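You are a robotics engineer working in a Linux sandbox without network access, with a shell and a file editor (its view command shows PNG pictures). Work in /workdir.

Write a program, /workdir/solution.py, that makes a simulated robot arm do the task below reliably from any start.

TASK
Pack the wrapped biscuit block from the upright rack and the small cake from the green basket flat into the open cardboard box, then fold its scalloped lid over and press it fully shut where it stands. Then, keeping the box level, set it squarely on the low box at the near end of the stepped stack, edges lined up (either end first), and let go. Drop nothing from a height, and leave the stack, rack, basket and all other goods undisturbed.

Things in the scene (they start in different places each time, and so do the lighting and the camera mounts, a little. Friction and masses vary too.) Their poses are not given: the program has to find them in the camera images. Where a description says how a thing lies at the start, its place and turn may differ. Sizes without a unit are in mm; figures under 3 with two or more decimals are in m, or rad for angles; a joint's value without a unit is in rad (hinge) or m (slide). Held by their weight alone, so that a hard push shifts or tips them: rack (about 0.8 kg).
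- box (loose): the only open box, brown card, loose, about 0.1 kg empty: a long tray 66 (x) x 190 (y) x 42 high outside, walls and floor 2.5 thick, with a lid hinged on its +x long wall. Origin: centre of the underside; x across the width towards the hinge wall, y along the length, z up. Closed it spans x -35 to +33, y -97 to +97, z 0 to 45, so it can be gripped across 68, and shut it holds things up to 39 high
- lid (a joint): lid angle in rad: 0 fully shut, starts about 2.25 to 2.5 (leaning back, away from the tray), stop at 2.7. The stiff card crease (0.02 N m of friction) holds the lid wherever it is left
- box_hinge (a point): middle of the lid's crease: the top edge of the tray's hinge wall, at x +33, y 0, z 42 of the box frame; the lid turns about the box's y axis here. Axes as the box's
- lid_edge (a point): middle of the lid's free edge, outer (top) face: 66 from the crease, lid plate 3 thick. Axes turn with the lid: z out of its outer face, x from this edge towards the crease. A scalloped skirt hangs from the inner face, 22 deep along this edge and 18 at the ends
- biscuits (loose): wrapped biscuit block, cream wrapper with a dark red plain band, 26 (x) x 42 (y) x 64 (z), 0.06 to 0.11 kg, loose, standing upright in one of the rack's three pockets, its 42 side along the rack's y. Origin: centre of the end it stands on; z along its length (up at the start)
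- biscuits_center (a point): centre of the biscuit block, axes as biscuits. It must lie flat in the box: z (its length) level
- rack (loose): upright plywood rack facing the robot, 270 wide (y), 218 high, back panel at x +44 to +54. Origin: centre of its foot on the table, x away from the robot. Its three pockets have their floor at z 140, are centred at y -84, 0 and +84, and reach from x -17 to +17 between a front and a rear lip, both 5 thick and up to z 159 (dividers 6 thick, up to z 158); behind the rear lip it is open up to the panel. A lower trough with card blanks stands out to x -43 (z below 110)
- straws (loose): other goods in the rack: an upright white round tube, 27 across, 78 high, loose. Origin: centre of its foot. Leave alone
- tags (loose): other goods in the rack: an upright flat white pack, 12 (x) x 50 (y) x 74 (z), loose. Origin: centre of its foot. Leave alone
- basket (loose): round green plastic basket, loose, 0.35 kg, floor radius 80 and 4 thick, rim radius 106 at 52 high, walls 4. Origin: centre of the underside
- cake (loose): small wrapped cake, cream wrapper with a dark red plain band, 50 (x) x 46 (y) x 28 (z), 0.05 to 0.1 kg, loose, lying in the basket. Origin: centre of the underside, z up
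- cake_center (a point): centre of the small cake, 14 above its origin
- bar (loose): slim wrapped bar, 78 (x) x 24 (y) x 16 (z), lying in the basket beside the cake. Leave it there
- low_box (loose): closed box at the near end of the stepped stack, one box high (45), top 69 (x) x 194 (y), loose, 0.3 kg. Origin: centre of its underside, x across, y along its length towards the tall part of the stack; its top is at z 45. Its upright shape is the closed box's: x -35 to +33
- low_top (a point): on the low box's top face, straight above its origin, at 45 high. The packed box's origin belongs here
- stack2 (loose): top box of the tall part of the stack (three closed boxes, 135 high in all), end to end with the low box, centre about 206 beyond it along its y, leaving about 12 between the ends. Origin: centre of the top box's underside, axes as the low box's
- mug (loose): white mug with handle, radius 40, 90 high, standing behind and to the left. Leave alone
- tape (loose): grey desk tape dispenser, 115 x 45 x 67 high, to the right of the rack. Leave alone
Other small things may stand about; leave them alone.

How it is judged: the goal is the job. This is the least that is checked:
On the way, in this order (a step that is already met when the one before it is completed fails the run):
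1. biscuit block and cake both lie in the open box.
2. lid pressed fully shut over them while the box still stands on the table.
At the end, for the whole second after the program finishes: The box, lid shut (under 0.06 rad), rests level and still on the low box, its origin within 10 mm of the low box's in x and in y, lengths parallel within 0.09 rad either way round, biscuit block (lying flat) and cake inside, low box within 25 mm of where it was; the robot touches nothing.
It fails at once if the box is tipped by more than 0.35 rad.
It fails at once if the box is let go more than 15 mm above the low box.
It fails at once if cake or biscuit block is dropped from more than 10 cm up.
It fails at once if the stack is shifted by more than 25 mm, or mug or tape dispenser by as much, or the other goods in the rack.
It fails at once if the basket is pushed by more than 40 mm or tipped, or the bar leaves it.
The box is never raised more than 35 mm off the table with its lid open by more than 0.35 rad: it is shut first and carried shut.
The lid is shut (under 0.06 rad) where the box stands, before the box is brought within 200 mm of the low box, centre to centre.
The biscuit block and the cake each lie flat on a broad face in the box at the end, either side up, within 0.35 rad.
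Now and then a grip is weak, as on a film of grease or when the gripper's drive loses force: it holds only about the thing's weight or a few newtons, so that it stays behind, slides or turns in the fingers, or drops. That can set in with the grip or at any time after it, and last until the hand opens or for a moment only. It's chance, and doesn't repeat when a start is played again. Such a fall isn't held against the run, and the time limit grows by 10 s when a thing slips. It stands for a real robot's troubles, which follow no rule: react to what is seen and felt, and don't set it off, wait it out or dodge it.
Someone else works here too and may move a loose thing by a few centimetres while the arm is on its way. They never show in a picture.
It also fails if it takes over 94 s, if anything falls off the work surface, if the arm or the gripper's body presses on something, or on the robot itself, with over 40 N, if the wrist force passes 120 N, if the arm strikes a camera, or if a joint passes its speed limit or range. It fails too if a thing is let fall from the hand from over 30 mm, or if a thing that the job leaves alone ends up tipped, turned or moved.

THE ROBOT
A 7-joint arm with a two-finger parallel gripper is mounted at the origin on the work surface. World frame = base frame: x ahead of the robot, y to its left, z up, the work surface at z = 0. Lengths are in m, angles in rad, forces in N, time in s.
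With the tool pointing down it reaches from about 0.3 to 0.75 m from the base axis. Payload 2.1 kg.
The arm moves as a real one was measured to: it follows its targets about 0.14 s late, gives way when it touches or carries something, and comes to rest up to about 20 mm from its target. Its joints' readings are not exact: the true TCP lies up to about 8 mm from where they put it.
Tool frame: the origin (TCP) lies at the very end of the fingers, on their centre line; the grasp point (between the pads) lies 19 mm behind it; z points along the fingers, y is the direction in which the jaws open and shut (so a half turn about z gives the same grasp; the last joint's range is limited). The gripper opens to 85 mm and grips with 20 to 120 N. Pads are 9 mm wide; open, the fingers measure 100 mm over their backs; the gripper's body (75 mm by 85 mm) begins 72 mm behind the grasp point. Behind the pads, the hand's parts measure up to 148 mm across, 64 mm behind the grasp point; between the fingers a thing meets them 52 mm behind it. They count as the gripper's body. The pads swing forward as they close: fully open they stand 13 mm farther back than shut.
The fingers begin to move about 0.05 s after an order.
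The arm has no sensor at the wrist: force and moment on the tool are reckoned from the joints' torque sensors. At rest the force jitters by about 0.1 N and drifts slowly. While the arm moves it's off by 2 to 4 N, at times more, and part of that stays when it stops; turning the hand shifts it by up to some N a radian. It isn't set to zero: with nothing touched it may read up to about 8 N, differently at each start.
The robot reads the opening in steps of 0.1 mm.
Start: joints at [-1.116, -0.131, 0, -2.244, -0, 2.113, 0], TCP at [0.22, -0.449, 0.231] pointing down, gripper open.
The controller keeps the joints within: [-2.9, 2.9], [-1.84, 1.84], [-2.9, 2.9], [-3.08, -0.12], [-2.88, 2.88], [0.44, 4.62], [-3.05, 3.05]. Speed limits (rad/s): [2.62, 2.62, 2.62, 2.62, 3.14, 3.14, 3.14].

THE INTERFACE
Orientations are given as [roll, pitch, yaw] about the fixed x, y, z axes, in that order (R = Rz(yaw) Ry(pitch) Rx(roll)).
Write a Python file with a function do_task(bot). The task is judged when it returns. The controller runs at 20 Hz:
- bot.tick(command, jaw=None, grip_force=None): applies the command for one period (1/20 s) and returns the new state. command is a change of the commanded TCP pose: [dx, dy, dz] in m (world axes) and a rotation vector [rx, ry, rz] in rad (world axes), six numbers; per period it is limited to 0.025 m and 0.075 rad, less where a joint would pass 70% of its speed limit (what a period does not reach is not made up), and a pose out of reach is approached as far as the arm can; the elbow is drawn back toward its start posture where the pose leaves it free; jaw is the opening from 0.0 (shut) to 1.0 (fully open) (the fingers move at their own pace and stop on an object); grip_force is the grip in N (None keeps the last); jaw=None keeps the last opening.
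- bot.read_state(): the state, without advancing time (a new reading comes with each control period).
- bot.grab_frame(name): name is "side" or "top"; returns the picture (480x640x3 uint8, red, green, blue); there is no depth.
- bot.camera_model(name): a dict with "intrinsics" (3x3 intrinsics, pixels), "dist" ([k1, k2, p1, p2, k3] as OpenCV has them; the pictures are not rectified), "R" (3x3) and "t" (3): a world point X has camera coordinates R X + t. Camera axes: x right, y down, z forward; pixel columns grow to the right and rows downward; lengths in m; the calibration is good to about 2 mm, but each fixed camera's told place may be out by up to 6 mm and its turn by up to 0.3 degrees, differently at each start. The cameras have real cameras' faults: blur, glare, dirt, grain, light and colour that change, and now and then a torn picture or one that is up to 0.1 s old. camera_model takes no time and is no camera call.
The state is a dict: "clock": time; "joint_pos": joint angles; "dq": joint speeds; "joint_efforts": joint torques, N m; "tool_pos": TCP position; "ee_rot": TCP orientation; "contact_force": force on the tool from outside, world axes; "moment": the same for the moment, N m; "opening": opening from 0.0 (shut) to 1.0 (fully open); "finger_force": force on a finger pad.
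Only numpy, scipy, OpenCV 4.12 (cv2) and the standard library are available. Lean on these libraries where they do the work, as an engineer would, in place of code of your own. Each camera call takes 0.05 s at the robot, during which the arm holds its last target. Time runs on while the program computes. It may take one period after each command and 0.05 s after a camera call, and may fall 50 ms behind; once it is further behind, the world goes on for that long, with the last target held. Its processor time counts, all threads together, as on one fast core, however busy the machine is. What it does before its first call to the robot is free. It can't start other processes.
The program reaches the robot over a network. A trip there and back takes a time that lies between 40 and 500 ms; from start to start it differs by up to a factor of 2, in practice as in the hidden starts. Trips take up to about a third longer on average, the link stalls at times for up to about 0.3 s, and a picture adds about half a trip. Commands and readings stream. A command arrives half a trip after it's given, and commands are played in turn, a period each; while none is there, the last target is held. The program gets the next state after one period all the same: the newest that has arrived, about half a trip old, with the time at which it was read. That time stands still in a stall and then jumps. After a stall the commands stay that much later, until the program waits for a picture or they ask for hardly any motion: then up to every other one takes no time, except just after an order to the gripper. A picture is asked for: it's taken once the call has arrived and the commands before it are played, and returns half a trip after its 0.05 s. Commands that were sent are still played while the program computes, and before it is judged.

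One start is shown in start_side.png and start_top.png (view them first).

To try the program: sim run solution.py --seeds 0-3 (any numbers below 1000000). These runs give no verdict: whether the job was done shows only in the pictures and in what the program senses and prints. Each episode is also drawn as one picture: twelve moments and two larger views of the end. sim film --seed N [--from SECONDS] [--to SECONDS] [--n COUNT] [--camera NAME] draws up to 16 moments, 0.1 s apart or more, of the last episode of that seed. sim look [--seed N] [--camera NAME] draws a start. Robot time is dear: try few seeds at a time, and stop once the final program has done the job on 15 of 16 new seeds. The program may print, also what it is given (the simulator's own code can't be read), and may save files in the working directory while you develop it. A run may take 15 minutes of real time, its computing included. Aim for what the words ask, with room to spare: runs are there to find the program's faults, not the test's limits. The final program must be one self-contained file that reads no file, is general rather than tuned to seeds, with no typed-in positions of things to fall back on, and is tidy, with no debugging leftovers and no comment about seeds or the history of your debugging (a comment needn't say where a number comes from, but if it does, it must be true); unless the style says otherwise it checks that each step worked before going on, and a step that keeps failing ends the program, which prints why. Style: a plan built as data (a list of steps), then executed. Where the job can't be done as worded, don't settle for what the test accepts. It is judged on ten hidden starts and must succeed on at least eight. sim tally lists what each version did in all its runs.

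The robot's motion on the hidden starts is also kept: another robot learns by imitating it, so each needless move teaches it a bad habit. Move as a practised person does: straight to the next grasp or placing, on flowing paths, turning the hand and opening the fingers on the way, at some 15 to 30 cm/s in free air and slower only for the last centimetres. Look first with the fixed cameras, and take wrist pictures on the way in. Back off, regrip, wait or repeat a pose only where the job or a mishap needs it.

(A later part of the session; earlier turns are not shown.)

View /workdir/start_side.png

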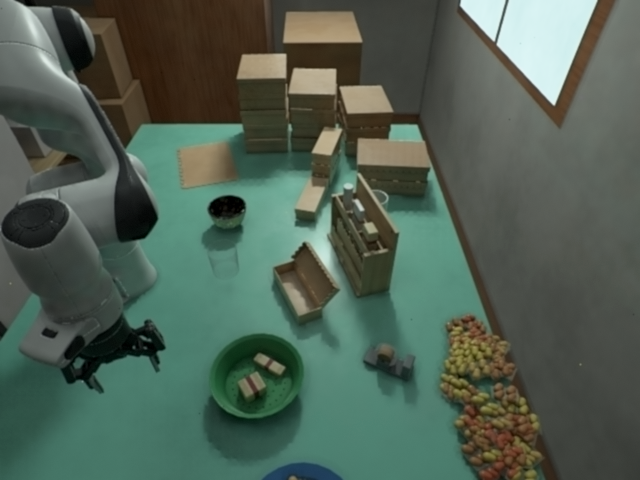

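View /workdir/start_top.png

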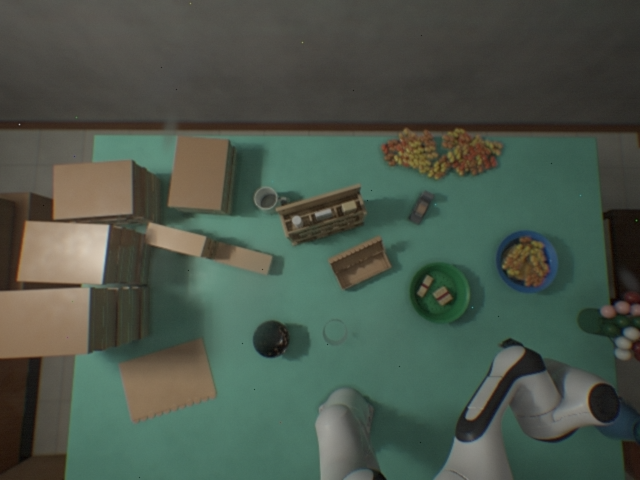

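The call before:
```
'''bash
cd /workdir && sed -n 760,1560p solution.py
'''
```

```text
        return self.state["finger_force"] < 0.5 * self.grip_force

    def check_load(self):
        """Notice a lost load, or a weak grip while the load can still be put back. Once under way,
        the nearest safe support for a weakly held load is its goal."""
        if not self.can_put_back:
            self.taken_at = None
        if self.held_gap is None:
            return
        self.faltered |= self.weak or abs(self.gap - self.held_gap) > 0.5 * MM
        if not self.holding or self.weak and self.can_put_back:
            raise Mishap("the grip is weak" if self.holding else "it slipped out of the fingers")

    def move(self, *waypoints, limit=14.0):
        """Follow the waypoints, and stop if a force over `limit` resists for two periods."""
        resisted = 0
        for aim, self.jaw in self.path(waypoints):
            self.tick(aim)
            self.check_load()
            resisted = resisted + 1 if np.linalg.norm(self.push) > limit and self.push @ self.velocity[:3] < 0 else 0
            if resisted == 2:
                self.stop()
                raise Mishap("the hand bumped into something")

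    def lower(self, *waypoints, force, beyond=6 * MM):
        """Follow the waypoints down to a surface at the last one and press on it with `force`.
        Returns how far above that waypoint the hand came to rest."""
        goal = waypoints[-1][0]
        path = self.path(waypoints + ((shifted(goal, -Z * beyond * (1 + force / 8)), CREEP),))
        for count in itertools.count():
            aim, self.jaw = path[min(count, len(path) - 1)]
            self.tick(aim, touching=self.push[2] > 2.5 or self.target[2, 3] < goal[2, 3])
            self.check_load()
            if self.push[2] > force or count > len(path) + 2 + self.backlog and not self.stalled:
                break
        self.stop()
        return self.pose[2, 3] - goal[2, 3]

    def wait(self, periods):
        for _ in range(periods):
            self.tick(self.aim)

    def still_pictures(self, names):
        self.wait(2)
        pictures = [self.bot.grab_frame(name) for name in names]
        self.state = self.bot.read_state()
        self.stalled, self.backlog = False, 0
        shift, rotation = np.linalg.norm(difference(self.aim, self.reading).reshape(2, 3), axis=1)
        if shift > 14 * MM or rotation > 0.045:
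            # Near a singular pose the controller cuts commands short. Start afresh from here.
            self.aim, self.trim = self.reading, np.clip(self.trim, -0.004, 0.004)
            self.sent = moved(self.aim, self.lead() + self.trim)
        self.come_to_rest()
        return pictures

    def grasp(self, width, force):
        """Close the fingers until they stand still, and check that they hold something `width` wide."""
        self.wait(2)
        self.jaw, self.grip_force, gaps = 0.0, force, [self.gap]
        for _ in range(30):
            self.tick(self.aim, touching=True)
            gaps += [] if self.stalled else [self.gap]
            if len(gaps) > 3 and gaps[-1] < gaps[0] - MM and gaps[-3] - gaps[-1] < 0.4 * MM:
                break
        if abs(self.gap - width) > 6 * MM:
            raise Mishap(f"the fingers closed to {self.gap / MM:.0f} mm, not {width / MM:.0f} mm")
        self.held_gap, self.taken_at, self.faltered = self.gap, self.aim, False

    def release(self, gap):
        self.jaw, self.held_gap, self.taken_at = min(gap, FULL_GAP), None, None
        for _ in range(24):
            self.tick(self.aim, touching=True)
            if self.gap > self.jaw - MM:
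                break


# ------------------------------------------------------------------ the scene

BOTH, SIDE = ("top", "side"), ("side",)
# A fit must be GOOD to move a thing, FAIR to confirm it where it was, and SURE after a wide search.
FAIR_FIT, GOOD_FIT, SURE_FIT = -0.4, 0.0, 1.3


class Scene:
    """What the cameras have shown of the things and of the gripper."""

    def __init__(self, bot, arm):
        self.arm, self.views = arm, []
        self.cameras = {name: Camera(name, bot.camera_model(name)) for name in BOTH}
        self.box, self.rack = Box(), Thing("rack", RACK)
        self.low_box, self.tall_stack = Thing("low box", SHUT_BOX), Thing("tall stack", TALL_STACK)
        self.basket, self.mug = Basket(), Thing("mug", MUG)
        self.cake, self.bar = Goods("cake", (50, 46, 28), up=28), Goods("bar", (78, 24, 16), up=16)
        self.biscuits = Goods("biscuit block", (26, 42, 64), up=64)
        self.things = [self.box, self.rack, self.low_box, self.tall_stack, self.basket,
                       self.cake, self.bar, self.biscuits]
        self.pocket, self.wrapper = 0.0, None
        self.held, self.grip = None, None
        # Kalman filter for the gripper's error: seven joint offsets and a shift of the cameras.
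        self.offsets, self.spread = np.zeros(10), np.eye(10) * 0.003 ** 2

    def standing(self, *but):
        return [t for t in self.things if t not in (self.held, *but) and not (t.lost and isinstance(t, Goods))]

    def rack_goods(self, half_depth, half_width):
        return [block((-half_depth, half_depth), (y / MM - half_width, y / MM + half_width), (140, 218))
                for y in POCKETS if y != self.pocket]

    def backdrop(self, thing):
        """The solids near a thing that can hide its edges or show behind them."""
        near = [t for t in self.standing(thing, self.basket) if np.linalg.norm(t.pose[:2] - thing.pose[:2]) < 0.3]
        return [t.solid() for t in near] + [Solid(self.rack_goods(12, 20), self.rack.frame)] * (self.rack in near)

    def obstacles(self, *but):
        in_rack = Solid(RACK_TROUGH + self.rack_goods(15, 27), self.rack.frame)
        return [thing.solid() for thing in self.standing(*but)] + [in_rack, self.mug.solid()]

    def holder(self, goods):
        """The rack, box or basket that the goods are in, if any."""
        if goods.in_rack:
            return self.rack
        if (np.abs(self.box.local(goods.frame[:3, 3])[:2]) < (25 * MM, 85 * MM)).all():
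            return self.box
        if np.linalg.norm(goods.pose[:2] - self.basket.pose[:2]) < BASKET_RADIUS:
            return self.basket
        return None

    def contents(self, thing):
        """The goods in a thing, and their frames in its frame."""
        return [(t, np.linalg.inv(thing.frame) @ t.frame)
                for t in self.standing() if isinstance(t, Goods) and self.holder(t) is thing]

    def take_pictures(self, names):
        pictures = self.arm.still_pictures(names)
        self.views = [View(self.cameras[name], picture) for name, picture in zip(names, pictures)]
        for view in self.views:
            view.hide_arm(link_frames(self.arm.state["joint_pos"]))

    def look(self, names=SIDE):
        self.take_pictures(names)
        self.locate_hand((4, 2.5, 2))

    def locate_hand(self, reaches):
        """Update the gripper's error from the views, then blank it and its load out of them."""
        arm = self.arm
        G = np.c_[jacobian(link_frames(arm.state["joint_pos"]), Z * TOOL_LENGTH)[:3], np.eye(3)]
        expected, doubt = G @ self.offsets, G @ self.spread @ G.T + np.eye(3) * MM ** 2
        hand = Hand(arm.reading, arm.gap, expected)
        load = [Solid(self.held.shape(), hand.frame @ self.grip)] if self.held else []
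        outlines = [Outline(hand, view, load) for view in self.views]
        for reach in reaches:
            offset, weight, gain = map(np.concatenate, zip(*(outline.measure(reach) for outline in outlines)))
            step, information = robust_step(gain, offset, weight, np.linalg.inv(doubt), expected - hand.pose)
            hand.pose += step
            for outline in outlines:
                outline.points += step
        K = self.spread @ G.T @ np.linalg.inv(doubt)
        self.offsets += K @ (hand.pose - expected)
        self.spread += K @ (np.linalg.inv(information) - doubt) @ K.T
        arm.error = hand.pose
        for view, solid in itertools.product(self.views, [hand.solid()] + load):
            view.hide_solid(solid)

    @staticmethod
    def require(thing, fit, least=GOOD_FIT):
        thing.lost = fit < least
        if thing.lost:
            raise Mishap(f"the {thing.name} is not to be seen (fit {fit:.2f})")

    def discover(self, thing, others=()):
        """Search the table within the arm's reach for a thing that roughly faces the robot."""
        top = self.views[0]
        places = lattice(0.85, 12 * MM)
        places = places[(places[:, 0] > 0) & (np.linalg.norm(places, axis=1) > 0.3)]
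        thing.pose[:3] = (*top.camera.eye[:2], 0)
        height = thing.solid().corners()[..., 2].max()
        if thing.warmth > 0:
            warm = top.at(top.warm, places + Z * height * 0.8)
            places = places[warm > np.percentile(warm, 30) + 0.1]
        for other in others:
            places = places[np.isinf(other.cast(top.camera.eye, places + Z * height * 0.8)[0])]
        yaws = np.zeros(1) if thing is self.basket else np.linspace(-0.8, 0.8, 17)
        fits, results = fit_table(thing, [top], places - thing.frame[:3, 3], yaws, thinning=3), []
        for _ in range(3):
            i, j = np.unravel_index(fits.argmax(), fits.shape)
            fits[:, np.linalg.norm(places - places[j], axis=1) < 20 * MM] = -np.inf
            thing.pose[:3] = (*places[j, :2], yaws[i])
            fit = search(thing, self.views, lattice(15 * MM, 5 * MM), yaws[np.abs(yaws) < 0.15] / 2, others)
            results.append((fit, thing.pose.copy()))
        fit, thing.pose = max(results, key=lambda r: r[0])
        self.require(thing, fit)

    def wrapped(self, goods, shifts=STAY):
        """Log-odds from the wrapper's colour showing on top of the goods, moved by each shift."""
        if self.wrapper is None:
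            return np.zeros(len(shifts))
        top, (bright, warm) = self.views[0], self.wrapper
        pixels = top.camera.project(goods.top_points(), shifts)
        hue, shade = lookup(top.warm, pixels) - warm, lookup(top.bright, pixels) - bright
        odds = np.minimum(1.8 - np.abs(hue) / 0.035, 2 + shade / 0.2)
        return (np.clip(odds, -1.2, 1.2) * lookup(top.clear, pixels)).mean(1)

    def scan(self, goods, centre, radius, step, yaws=12):
        """The best (fit, pose) of the goods within a circle, for each of several yaws."""
        shifts, found = lattice(radius, step), []
        taken = [t.frame[:3, 3] for t in self.standing(goods) if isinstance(t, Goods) and not t.in_rack]
        penalty = 9 * sum(np.linalg.norm((centre + shifts - p)[:, :2], axis=1) < 28 * MM for p in taken)
        for yaw in np.arange(yaws) * np.pi / yaws:
            goods.pose[:] = (*centre[:2], yaw)
            fit = search(goods, self.views, shifts, penalty=penalty - self.wrapped(goods, shifts))
            found.append((fit + self.wrapped(goods)[0], goods.pose.copy()))
        return sorted(found, key=lambda f: -f[0])

    def survey(self):
        self.take_pictures(BOTH)
        near, far = frame(-Y * STACK_PITCH / 3), frame(Y * STACK_PITCH * 2 / 3)
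        stack = Thing("stack", carried(SHUT_BOX, near) + carried(TALL_STACK, far))
        self.discover(self.basket)
        self.discover(self.rack)
        self.discover(stack, [self.rack.solid()])
        self.discover(self.box, [self.rack.solid(), stack.solid()])
        self.low_box.put(stack.frame @ near)
        self.tall_stack.put(stack.frame @ far)
        fixtures = [self.box, self.rack, self.low_box, self.tall_stack]
        (top, side), shifts = self.views, lattice(21 * MM, 3 * MM)
        for thing in fixtures:
            search(thing, [top], lattice(8 * MM, 2 * MM), np.linspace(-0.075, 0.075, 7))
        refine(fixtures + [self.basket], [top], reaches=(3,))
        fits = sum(fit_table(thing, [side], shifts, (0.0,))[0] for thing in fixtures)
        side.camera.correct(np.r_[-shifts[fits.argmax()], 0, 0, 0])
        refine(fixtures + [self.basket], self.views, reaches=(3,), calibrate=True)
        for goods in (self.cake, self.bar):
            goods.z = BASKET_FLOOR
            fit, goods.pose = self.scan(goods, self.basket.frame[:3, 3], 70 * MM, 5 * MM, yaws=10)[0]
            self.require(goods, fit)
        refine(fixtures + [self.cake, self.bar], self.views, reaches=(2.5, 2), calibrate=True)
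        self.wrapper = [np.median(top.at(image, self.cake.top_points())) for image in (top.bright, top.warm)]
        self.find_pocket()
        self.find_mug()
        self.locate_hand((6, 4, 2.5, 2))

    def find_pocket(self):
        """The biscuit block is the one cream thing among the white goods in the rack."""
        patch = lattice(8 * MM, 4 * MM) + Z * (POCKET_FLOOR + self.biscuits.extent[2])
        tops = apply(self.rack.frame, [patch + Y * y for y in POCKETS])
        top, side = (view.at(view.yellow, tops).mean(1) for view in self.views)
        self.pocket = POCKETS[np.argmax(2 * top + side)]
        self.biscuits.put(self.rack.frame @ frame((0, self.pocket, POCKET_FLOOR)))

    def find_mug(self):
        """From above, its rim is a ring brighter than its inside and less green than the table."""
        top, places = self.views[0], lattice(0.9, 6 * MM)
        places = places[(places[:, 0] > self.box.pose[0]) & (places[:, 1] > 0)]
        inside, rim, outside = (top.camera.project(CIRCLE * radius * MM + Z * MUG_HEIGHT, places)
                                for radius in (27, 38, 49))
        brighter = np.tanh(6 * (lookup(top.bright, rim) - lookup(top.bright, inside)))
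        redder = np.tanh(6 * (lookup(top.warm, rim) - lookup(top.warm, outside)))
        self.mug.pose[:2] = places[(brighter + redder).sum(1).argmax(), :2]

    def settle(self, thing, radius, step, yaws):
        """Search round a thing's last pose and fit it there. Returns the fit."""
        others, shifts = self.backdrop(thing), lattice(radius, step)
        search(thing, self.views, shifts, yaws, others, penalty=0.12 * shifts.any(1))
        refine([thing], self.views, others)
        return search(thing, self.views, others=others, thinning=1)

    def follow(self, thing):
        """Find a thing again that may have been moved a little, and take along what is in it."""
        pose, contents = thing.pose.copy(), self.contents(thing)
        fit = self.settle(thing, 60 * MM, 5 * MM, np.linspace(-0.3, 0.3, 7))
        least = GOOD_FIT if np.linalg.norm(thing.pose[:2] - pose[:2]) > 8 * MM else FAIR_FIT
        if fit < least:
            thing.pose = pose
        self.require(thing, fit, least)
        for goods, place in contents:
            goods.put(thing.frame @ place)

    def follow_goods(self, goods):
        """Find goods again that may have been moved a little, alone or with what they are in."""
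        holder = self.holder(goods)
        if holder is self.rack:
            self.follow(self.rack)
            self.settle(goods, 18 * MM, 3 * MM, (0.0,))
            x, y, _ = self.rack.local(goods.frame[:3, 3])
            goods.put(self.rack.frame @ frame((np.clip(x, -2 * MM, 2 * MM), y, POCKET_FLOOR)))
< truncated lines 286-481 >
...[quarter % 2, 1 - quarter % 2]]
            base = goods.frame @ spun(quarter * np.pi / 2)
            if goods.flat and depth < 55 * MM:
                hand = frame(Z * (8 * MM - tip_setback(width)), DOWN)
                cost = abs(wrap(heading(base) - self.scene.box.pose[2]))
            elif not goods.flat and width > depth:
                tip = (11 * MM - depth / 2, 0, goods.extent[2] - 17 * MM)
                tilt = RACK_TILT if goods.in_rack else TABLE_TILT
                hand = frame(tip, turn(-Y * tilt) @ DOWN) @ frame(Z * tip_setback(width))
                cost = 2 * (1 - unit(base[:2, 3]) @ base[:2, 0])
            else:
                continue
            grasp, pose = Grasp(base, hand, width, depth), base @ hand
            way_in = [pose @ frame(-Z * back * MM) for back in (4, 20, 40)]
            room = clearances(hand_points(self.opening(grasp)), way_in, solids).min()
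            pads = apply(pose, [(0, side * (width / 2 + 3 * MM), 0) for side in (1, -1)])
            over_wall = (np.abs(self.scene.box.local(pads)[:, :2]) > (30.5 * MM, 92.5 * MM)).any()
            if not (self.scene.holder(goods) is self.scene.box and over_wall and pose[2, 3] < BOX_RIM):
                options.append((cost + self.awkwardness(pose) + 0.5 * max(0, 8 - room / MM), grasp))
        if not options:
            raise Mishap(f"the {goods.name} lies too close to the tray's wall to be gripped")
        return min(options, key=lambda o: o[0])[1]

    def pick(self, name):
        arm, scene = self.arm, self.scene
        goods = getattr(scene, name)
        just_found = goods.lost
        for thing in (scene.box, goods):
            if thing.lost:
                self.look_for(thing)
        leaves_room = abs(scene.box.local(goods.frame[:3, 3])[1]) > 27 * MM
        if self.packed(goods) and (leaves_room or self.packed(self.other(goods))):
            self.seen_packed.add(name)
            return
        grasp = self.choose_grasp(goods)
        pose = grasp.base @ grasp.hand
        aside = -unit(pose[:3, 3] * (1, 1, 0)) * 30 * MM * goods.flat
        self.travel(shifted(pose @ frame(-Z * 62 * MM), aside), self.opening(grasp))

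        scene.look(SIDE if goods.flat else BOTH)
        if not just_found:
            scene.follow_goods(goods)
        self.grasp = grasp = self.choose_grasp(goods)
        pose = grasp.base @ grasp.hand

        goods.lost = True
        arm.move((pose @ frame(-Z * 42 * MM), BRISK, self.opening(grasp)), (pose @ frame(-Z * 10 * MM), CAREFUL),
                 (pose, 2 * CREEP), limit=8)
        self.take_hold(goods, pose, grasp.width, GOODS_GRIP)
        if goods.in_rack:
            self.leave(Z * 40 * MM, Z * 40 * MM - grasp.base[:3, 0] * 55 * MM)
        else:
            self.leave(Z * 68 * MM)

    def resting(self, spot):
        """The TCP's pose for setting the held goods down so that they come to lie flat at `spot`."""
        goods, grasp = self.scene.held, self.grasp
        if goods.flat:
            return spot @ grasp.hand
        tipped = frame(-X * goods.extent[2] / 2, turn(Y * (np.pi / 2 - LEAN))) @ frame(-X * grasp.depth / 2)
        return spot @ tipped @ grasp.hand

    def box_spot(self, goods):
        """The free half of the tray, with x the way the held goods have to point there."""
        box, other = self.scene.box, self.other(goods)
        side = -np.sign(box.local(other.frame[:3, 3])[1]) if self.packed(other) else -1
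        spot = box.frame @ frame((0, side * SPOT, BOX_FLOOR))
        if goods.flat:
            return min((spot, spot @ spun(np.pi)), key=lambda T: self.awkwardness(self.resting(T)))
        return spot @ frame(-X * 2 * MM) @ spun(side * np.pi / 2)

    def table_spot(self):
        """A free place on the table in front of the box."""
        points, solids = self.outline(self.arm.gap), self.scene.obstacles()
        spots = [self.scene.box.frame @ frame((-0.11, y, 0)) @ spun(angle)
                 for y in (0, -0.07, 0.07) for angle in (-np.pi / 2, 0, np.pi / 2)]
        costs = [self.awkwardness(T) - 200 * clearances(points, [T], solids).min() for T in map(self.resting, spots)]
        return spots[np.argmin(costs)]

    def pack(self, name):
        scene = self.scene
        goods = getattr(scene, name)
        if scene.held is not goods:
            return
        if not goods.flat and self.grasp.width > 45 * MM:
            spot = self.table_spot()
            self.travel(shifted(self.resting(spot), Z * 45 * MM))
            self.set_down(spot, 30 * MM)
            goods.lost = True
            raise Mishap("it stood on a narrow side, and had to be laid flat on the table first")
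        if scene.box.lost:
            self.look_for(scene.box)
        # Stay wide of the lid until the picture shows that nobody has moved the box.
        aside = -scene.box.frame[:3, 0] * 20 * MM
        self.travel(shifted(self.resting(self.box_spot(goods)), Z * (BOX_RIM + 22 * MM) + aside))
        scene.look()
        scene.follow(scene.box)
        self.set_down(self.box_spot(goods), BOX_RIM + 12 * MM)

    def set_down(self, spot, above):
        """Lower the held goods from straight `above` the spot until they touch, and let go."""
        arm, scene = self.arm, self.scene
        goods, pose = scene.held, self.resting(spot)
        height = arm.lower((shifted(pose, Z * above), CAREFUL), (shifted(pose, Z * SLOW_ZONE), CAREFUL),
                           (pose, CREEP), force=4)
        self.leave(Z * max(20 * MM, BOX_RIM + 22 * MM - pose[2, 3]))
        if height > 22 * MM:
            raise Mishap(f"it met something {height / MM:.0f} mm above the floor")
        arm.release(self.grasp.width + (7 * MM if goods.flat else 2.5 * MM))
        length = self.grasp.depth if goods.flat else goods.extent[2]
        goods.rest(goods.sizes[0])
        goods.put(spot @ spun(np.pi / 2 * (length > self.grasp.width)))
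        goods.lost, scene.held = False, None

    # Shutting the lid

    def far_finger(self, point, tilt, beyond=(0, 0, 0)):
        """The TCP for the open hand, leaning towards the tray by `tilt`, to have the end of its far
        finger's pad `beyond` (away from the tray and down its length) a point of the box."""
        leaning = self.scene.box.frame @ frame(point, turn(-Y * tilt) @ DOWN)
        return leaning @ frame(beyond) @ frame((-FULL_GAP / 2, 0, tip_setback(FULL_GAP))) @ spun(-np.pi / 2)

    def behind_lid(self, hook, angle, reach):
        """The TCP with the far finger reaching `reach` past the edge of the lid at `angle`."""
        edge = apply(frame(HINGE + Y * hook.along, turn(Y * angle)), (-68 * MM, 0, 3 * MM))
        return self.far_finger(edge, hook.tilt, (hook.gap, 0, reach))

    @property
    def sweep_start(self):
        """The lid is always swept from behind the upright, in case it is more open than it looks."""
        return max(self.scene.box.pose[3], 1.9)

    def choose_hook(self):
        """As near the lid's middle, as upright and as clear of its edge as the rack leaves room for."""
        scene, points = self.scene, hand_points(FULL_GAP)
        solids, best = scene.obstacles(scene.box, scene.cake, scene.biscuits), (-np.inf, None)
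        hooks = [Hook(along * MM, tilt, gap * MM)
                 for along in range(-75, 76, 25) for tilt in (0.0, 0.12, 0.24) for gap in (8, 6)]
        for hook in sorted(hooks, key=lambda h: abs(h.along) + 0.15 * h.tilt - 5 * h.gap):
            poses = [self.behind_lid(hook, self.sweep_start, reach) for reach in (HOOK_REACH, 0)]
            best = max(best, (clearances(points, poses, solids).min(), hook))
            if best[0] > 7 * MM:
                break
        return best[1]

    def go_to_lid(self):
        scene = self.scene
        just_found = scene.box.lost
        if scene.box.lost:
            self.look_for(scene.box)
        self.travel(self.behind_lid(self.choose_hook(), self.sweep_start, -35 * MM), FULL_GAP)
        scene.look()
        if not just_found:
            scene.follow(scene.box)

    def check_packing(self):
        """See that both goods lie flat in the box, in the picture taken at the lid's edge."""
        scene = self.scene
        for name in ("cake", "biscuits"):
            goods = getattr(scene, name)
            if name not in self.seen_packed and not (scene.confirm_flat(goods) and self.packed(goods)):
                goods.lost = True
                raise Mishap(f"the {goods.name} is not seen lying flat in the box", resume=f"pick {name}")
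            self.seen_packed.add(name)
        scene.things = [thing for thing in scene.things if thing not in (scene.cake, scene.biscuits)]

    def shut_lid(self):
        """Hook a finger behind the lid's edge, sweep it over, and press it down."""
        hook, start = self.choose_hook(), self.sweep_start
        upright = np.pi / 2 - hook.tilt
        way = [(self.behind_lid(hook, start, -15 * MM), CAREFUL),
               (self.behind_lid(hook, start, HOOK_REACH), CAREFUL),
               (self.behind_lid(hook._replace(gap=hook.gap - 3 * MM), start, HOOK_REACH), CREEP)]
        # The finger rises faster than the edge, so that its friction lifts the lid and never jams it.
        for share in np.linspace(0.85, 0, 6):
            angle, reach = upright + share * (start - upright), HOOK_REACH * (1 + share ** 2) / 2
            way.append((self.behind_lid(hook._replace(gap=0), angle, reach), CAREFUL))
        for share in np.linspace(0.84, 0.2, 5):
            lid = frame(HINGE + Y * hook.along * share, turn(Y * upright * share))
            face = apply(lid, (-PRESS_RADIUS - 17 * MM * share, 0, 3 * MM))
            way.append((self.far_finger(face, hook.tilt * share), CAREFUL))
        self.press_lid(*way)

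    def on_lid(self):
        """The TCP with the far finger on the shut lid, near its middle."""
        return self.far_finger(HINGE + (-PRESS_RADIUS, 0, 3 * MM), 0.0)

    def press_lid(self, *way):
        """Come by `way` and press the lid down. The height reached shows whether it is shut."""
        arm, box = self.arm, self.scene.box
        box.lost = True
        height = arm.lower(*way, (self.on_lid(), CREEP), force=6)
        if 2 * MM < height < 20 * MM:
            height = arm.lower((self.on_lid(), CREEP), force=10)
        self.leave(Z * 15 * MM)
        if not -7 * MM < height < 3 * MM:
            raise Mishap(f"the press ended {height / MM:+.0f} mm from the height of the shut lid")
        box.pose[3], box.lost = 0.0, False

    # Stacking the box

    def box_grasp(self):
        T = self.scene.box.frame @ frame(BOX_MIDDLE + Z * (13 * MM - tip_setback(BOX_WIDTH)))
        return min((T @ spun(side * np.pi / 2) @ frame(rotation=DOWN) for side in (1, -1)), key=self.awkwardness)

    def pick_box(self):
        arm, scene, box = self.arm, self.scene, self.scene.box
        self.travel(shifted(self.box_grasp(), Z * 46 * MM), FULL_GAP)
        scene.look(BOTH)
        scene.follow(box)
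        if box.z == 0:
            scene.follow_if_moved(scene.low_box)
        pose, box.lost = self.box_grasp(), True
        arm.move((shifted(pose, Z * 40 * MM), CAREFUL), (shifted(pose, Z * 8 * MM), CAREFUL),
                 (pose, 2 * CREEP), limit=8)
        self.take_hold(box, pose, BOX_WIDTH, BOX_GRIP)
        self.leave(Z * (BOX_HEIGHT + 22 * MM - box.z))

    def stacked(self):
        """The TCP's pose with the held box square on the low box, the nearer way round."""
        scene = self.scene
        top = scene.low_box.frame @ frame(BOX_MIDDLE + Z * BOX_HEIGHT)
        return min((top @ spun(angle) @ frame(-BOX_MIDDLE) @ np.linalg.inv(scene.grip) for angle in (0, np.pi)),
                   key=self.awkwardness)

    def stack_box(self):
        arm, scene = self.arm, self.scene
        back = -scene.low_box.frame[:3, 1]
        self.travel(shifted(self.stacked(), Z * 24 * MM + back * 20 * MM))
        scene.look(BOTH)
        pose = self.stacked()
        height = arm.lower((shifted(pose, Z * (SLOW_ZONE + 4 * MM)), 2 * CREEP), (pose, CREEP), force=7)
        if height > 7 * MM:
            # One end may have sagged in the fingers. A firmer press levels the box.
            arm.lower((pose, CREEP), force=14)
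        scene.box.put(pose @ scene.grip)
        arm.release(FULL_GAP)
        scene.box.lost, scene.held = False, None
        if arm.faltered:
            # Sliding in the fingers can lift the lid.
            clear = shifted(self.on_lid(), Z * 25 * MM)
            self.press_lid((shifted(arm.target, Z * (clear[2, 3] - arm.target[2, 3])), BRISK), (clear, BRISK),
                           (shifted(self.on_lid(), Z * SLOW_ZONE), CAREFUL))
        self.leave(Z * 45 * MM)

    def check_stack(self):
        scene, box = self.scene, self.scene.box
        self.travel(shifted(self.arm.target, Z * 70 * MM))
        scene.look(BOTH)
        scene.follow(box)
        across, along, _ = scene.low_box.local(apply(box.frame, BOX_MIDDLE)) - BOX_MIDDLE
        askew = wrap(box.pose[2] - scene.low_box.pose[2], np.pi)
        report = (f"the shut box is off the low box by {across / MM:+.1f} mm across, "
                  f"{along / MM:+.1f} mm along and {askew:+.3f} rad")
        if max(abs(across), abs(along)) > 6.5 * MM or abs(askew) > 0.06:
            raise Mishap(report)
        print("done:", report)


# ------------------------------------------------------------------ the plan

Step = collections.namedtuple("Step", "name action arguments on_failure")
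PLAN = [
    Step("survey", Job.survey, (), "survey"),
    Step("pick cake", Job.pick, ("cake",), "pick cake"),
    Step("pack cake", Job.pack, ("cake",), "pick cake"),
    Step("pick biscuits", Job.pick, ("biscuits",), "pick biscuits"),
    Step("pack biscuits", Job.pack, ("biscuits",), "pick biscuits"),
    Step("go to the lid", Job.go_to_lid, (), "go to the lid"),
    Step("check packing", Job.check_packing, (), "go to the lid"),
    Step("shut lid", Job.shut_lid, (), "go to the lid"),
    Step("pick box", Job.pick_box, (), "go to the lid"),
    Step("stack box", Job.stack_box, (), "go to the lid"),
    Step("check stack", Job.check_stack, (), "pick box"),
]
TRIES = 4


def do_task(bot):
    """Work through PLAN. A failed step is tried again while the hand still holds its load, and
    otherwise the plan goes on from the step that the mishap or the failed step names."""
    job, failures, index = Job(bot), collections.Counter(), 0
    names = [step.name for step in PLAN]
    while index < len(PLAN):
        step = PLAN[index]
        try:
            step.action(job, *step.arguments)
            index += 1
        except Mishap as mishap:
            failures[step.name] += 1
            print(f"{job.arm.state['clock']:.1f} s, {step.name}: {mishap}")
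            if failures[step.name] == TRIES:
                print(f"giving up: '{step.name}' failed {TRIES} times")
                return
            job.recover()
            if not job.scene.held:
                index = names.index(mishap.resume or step.on_failure)
```

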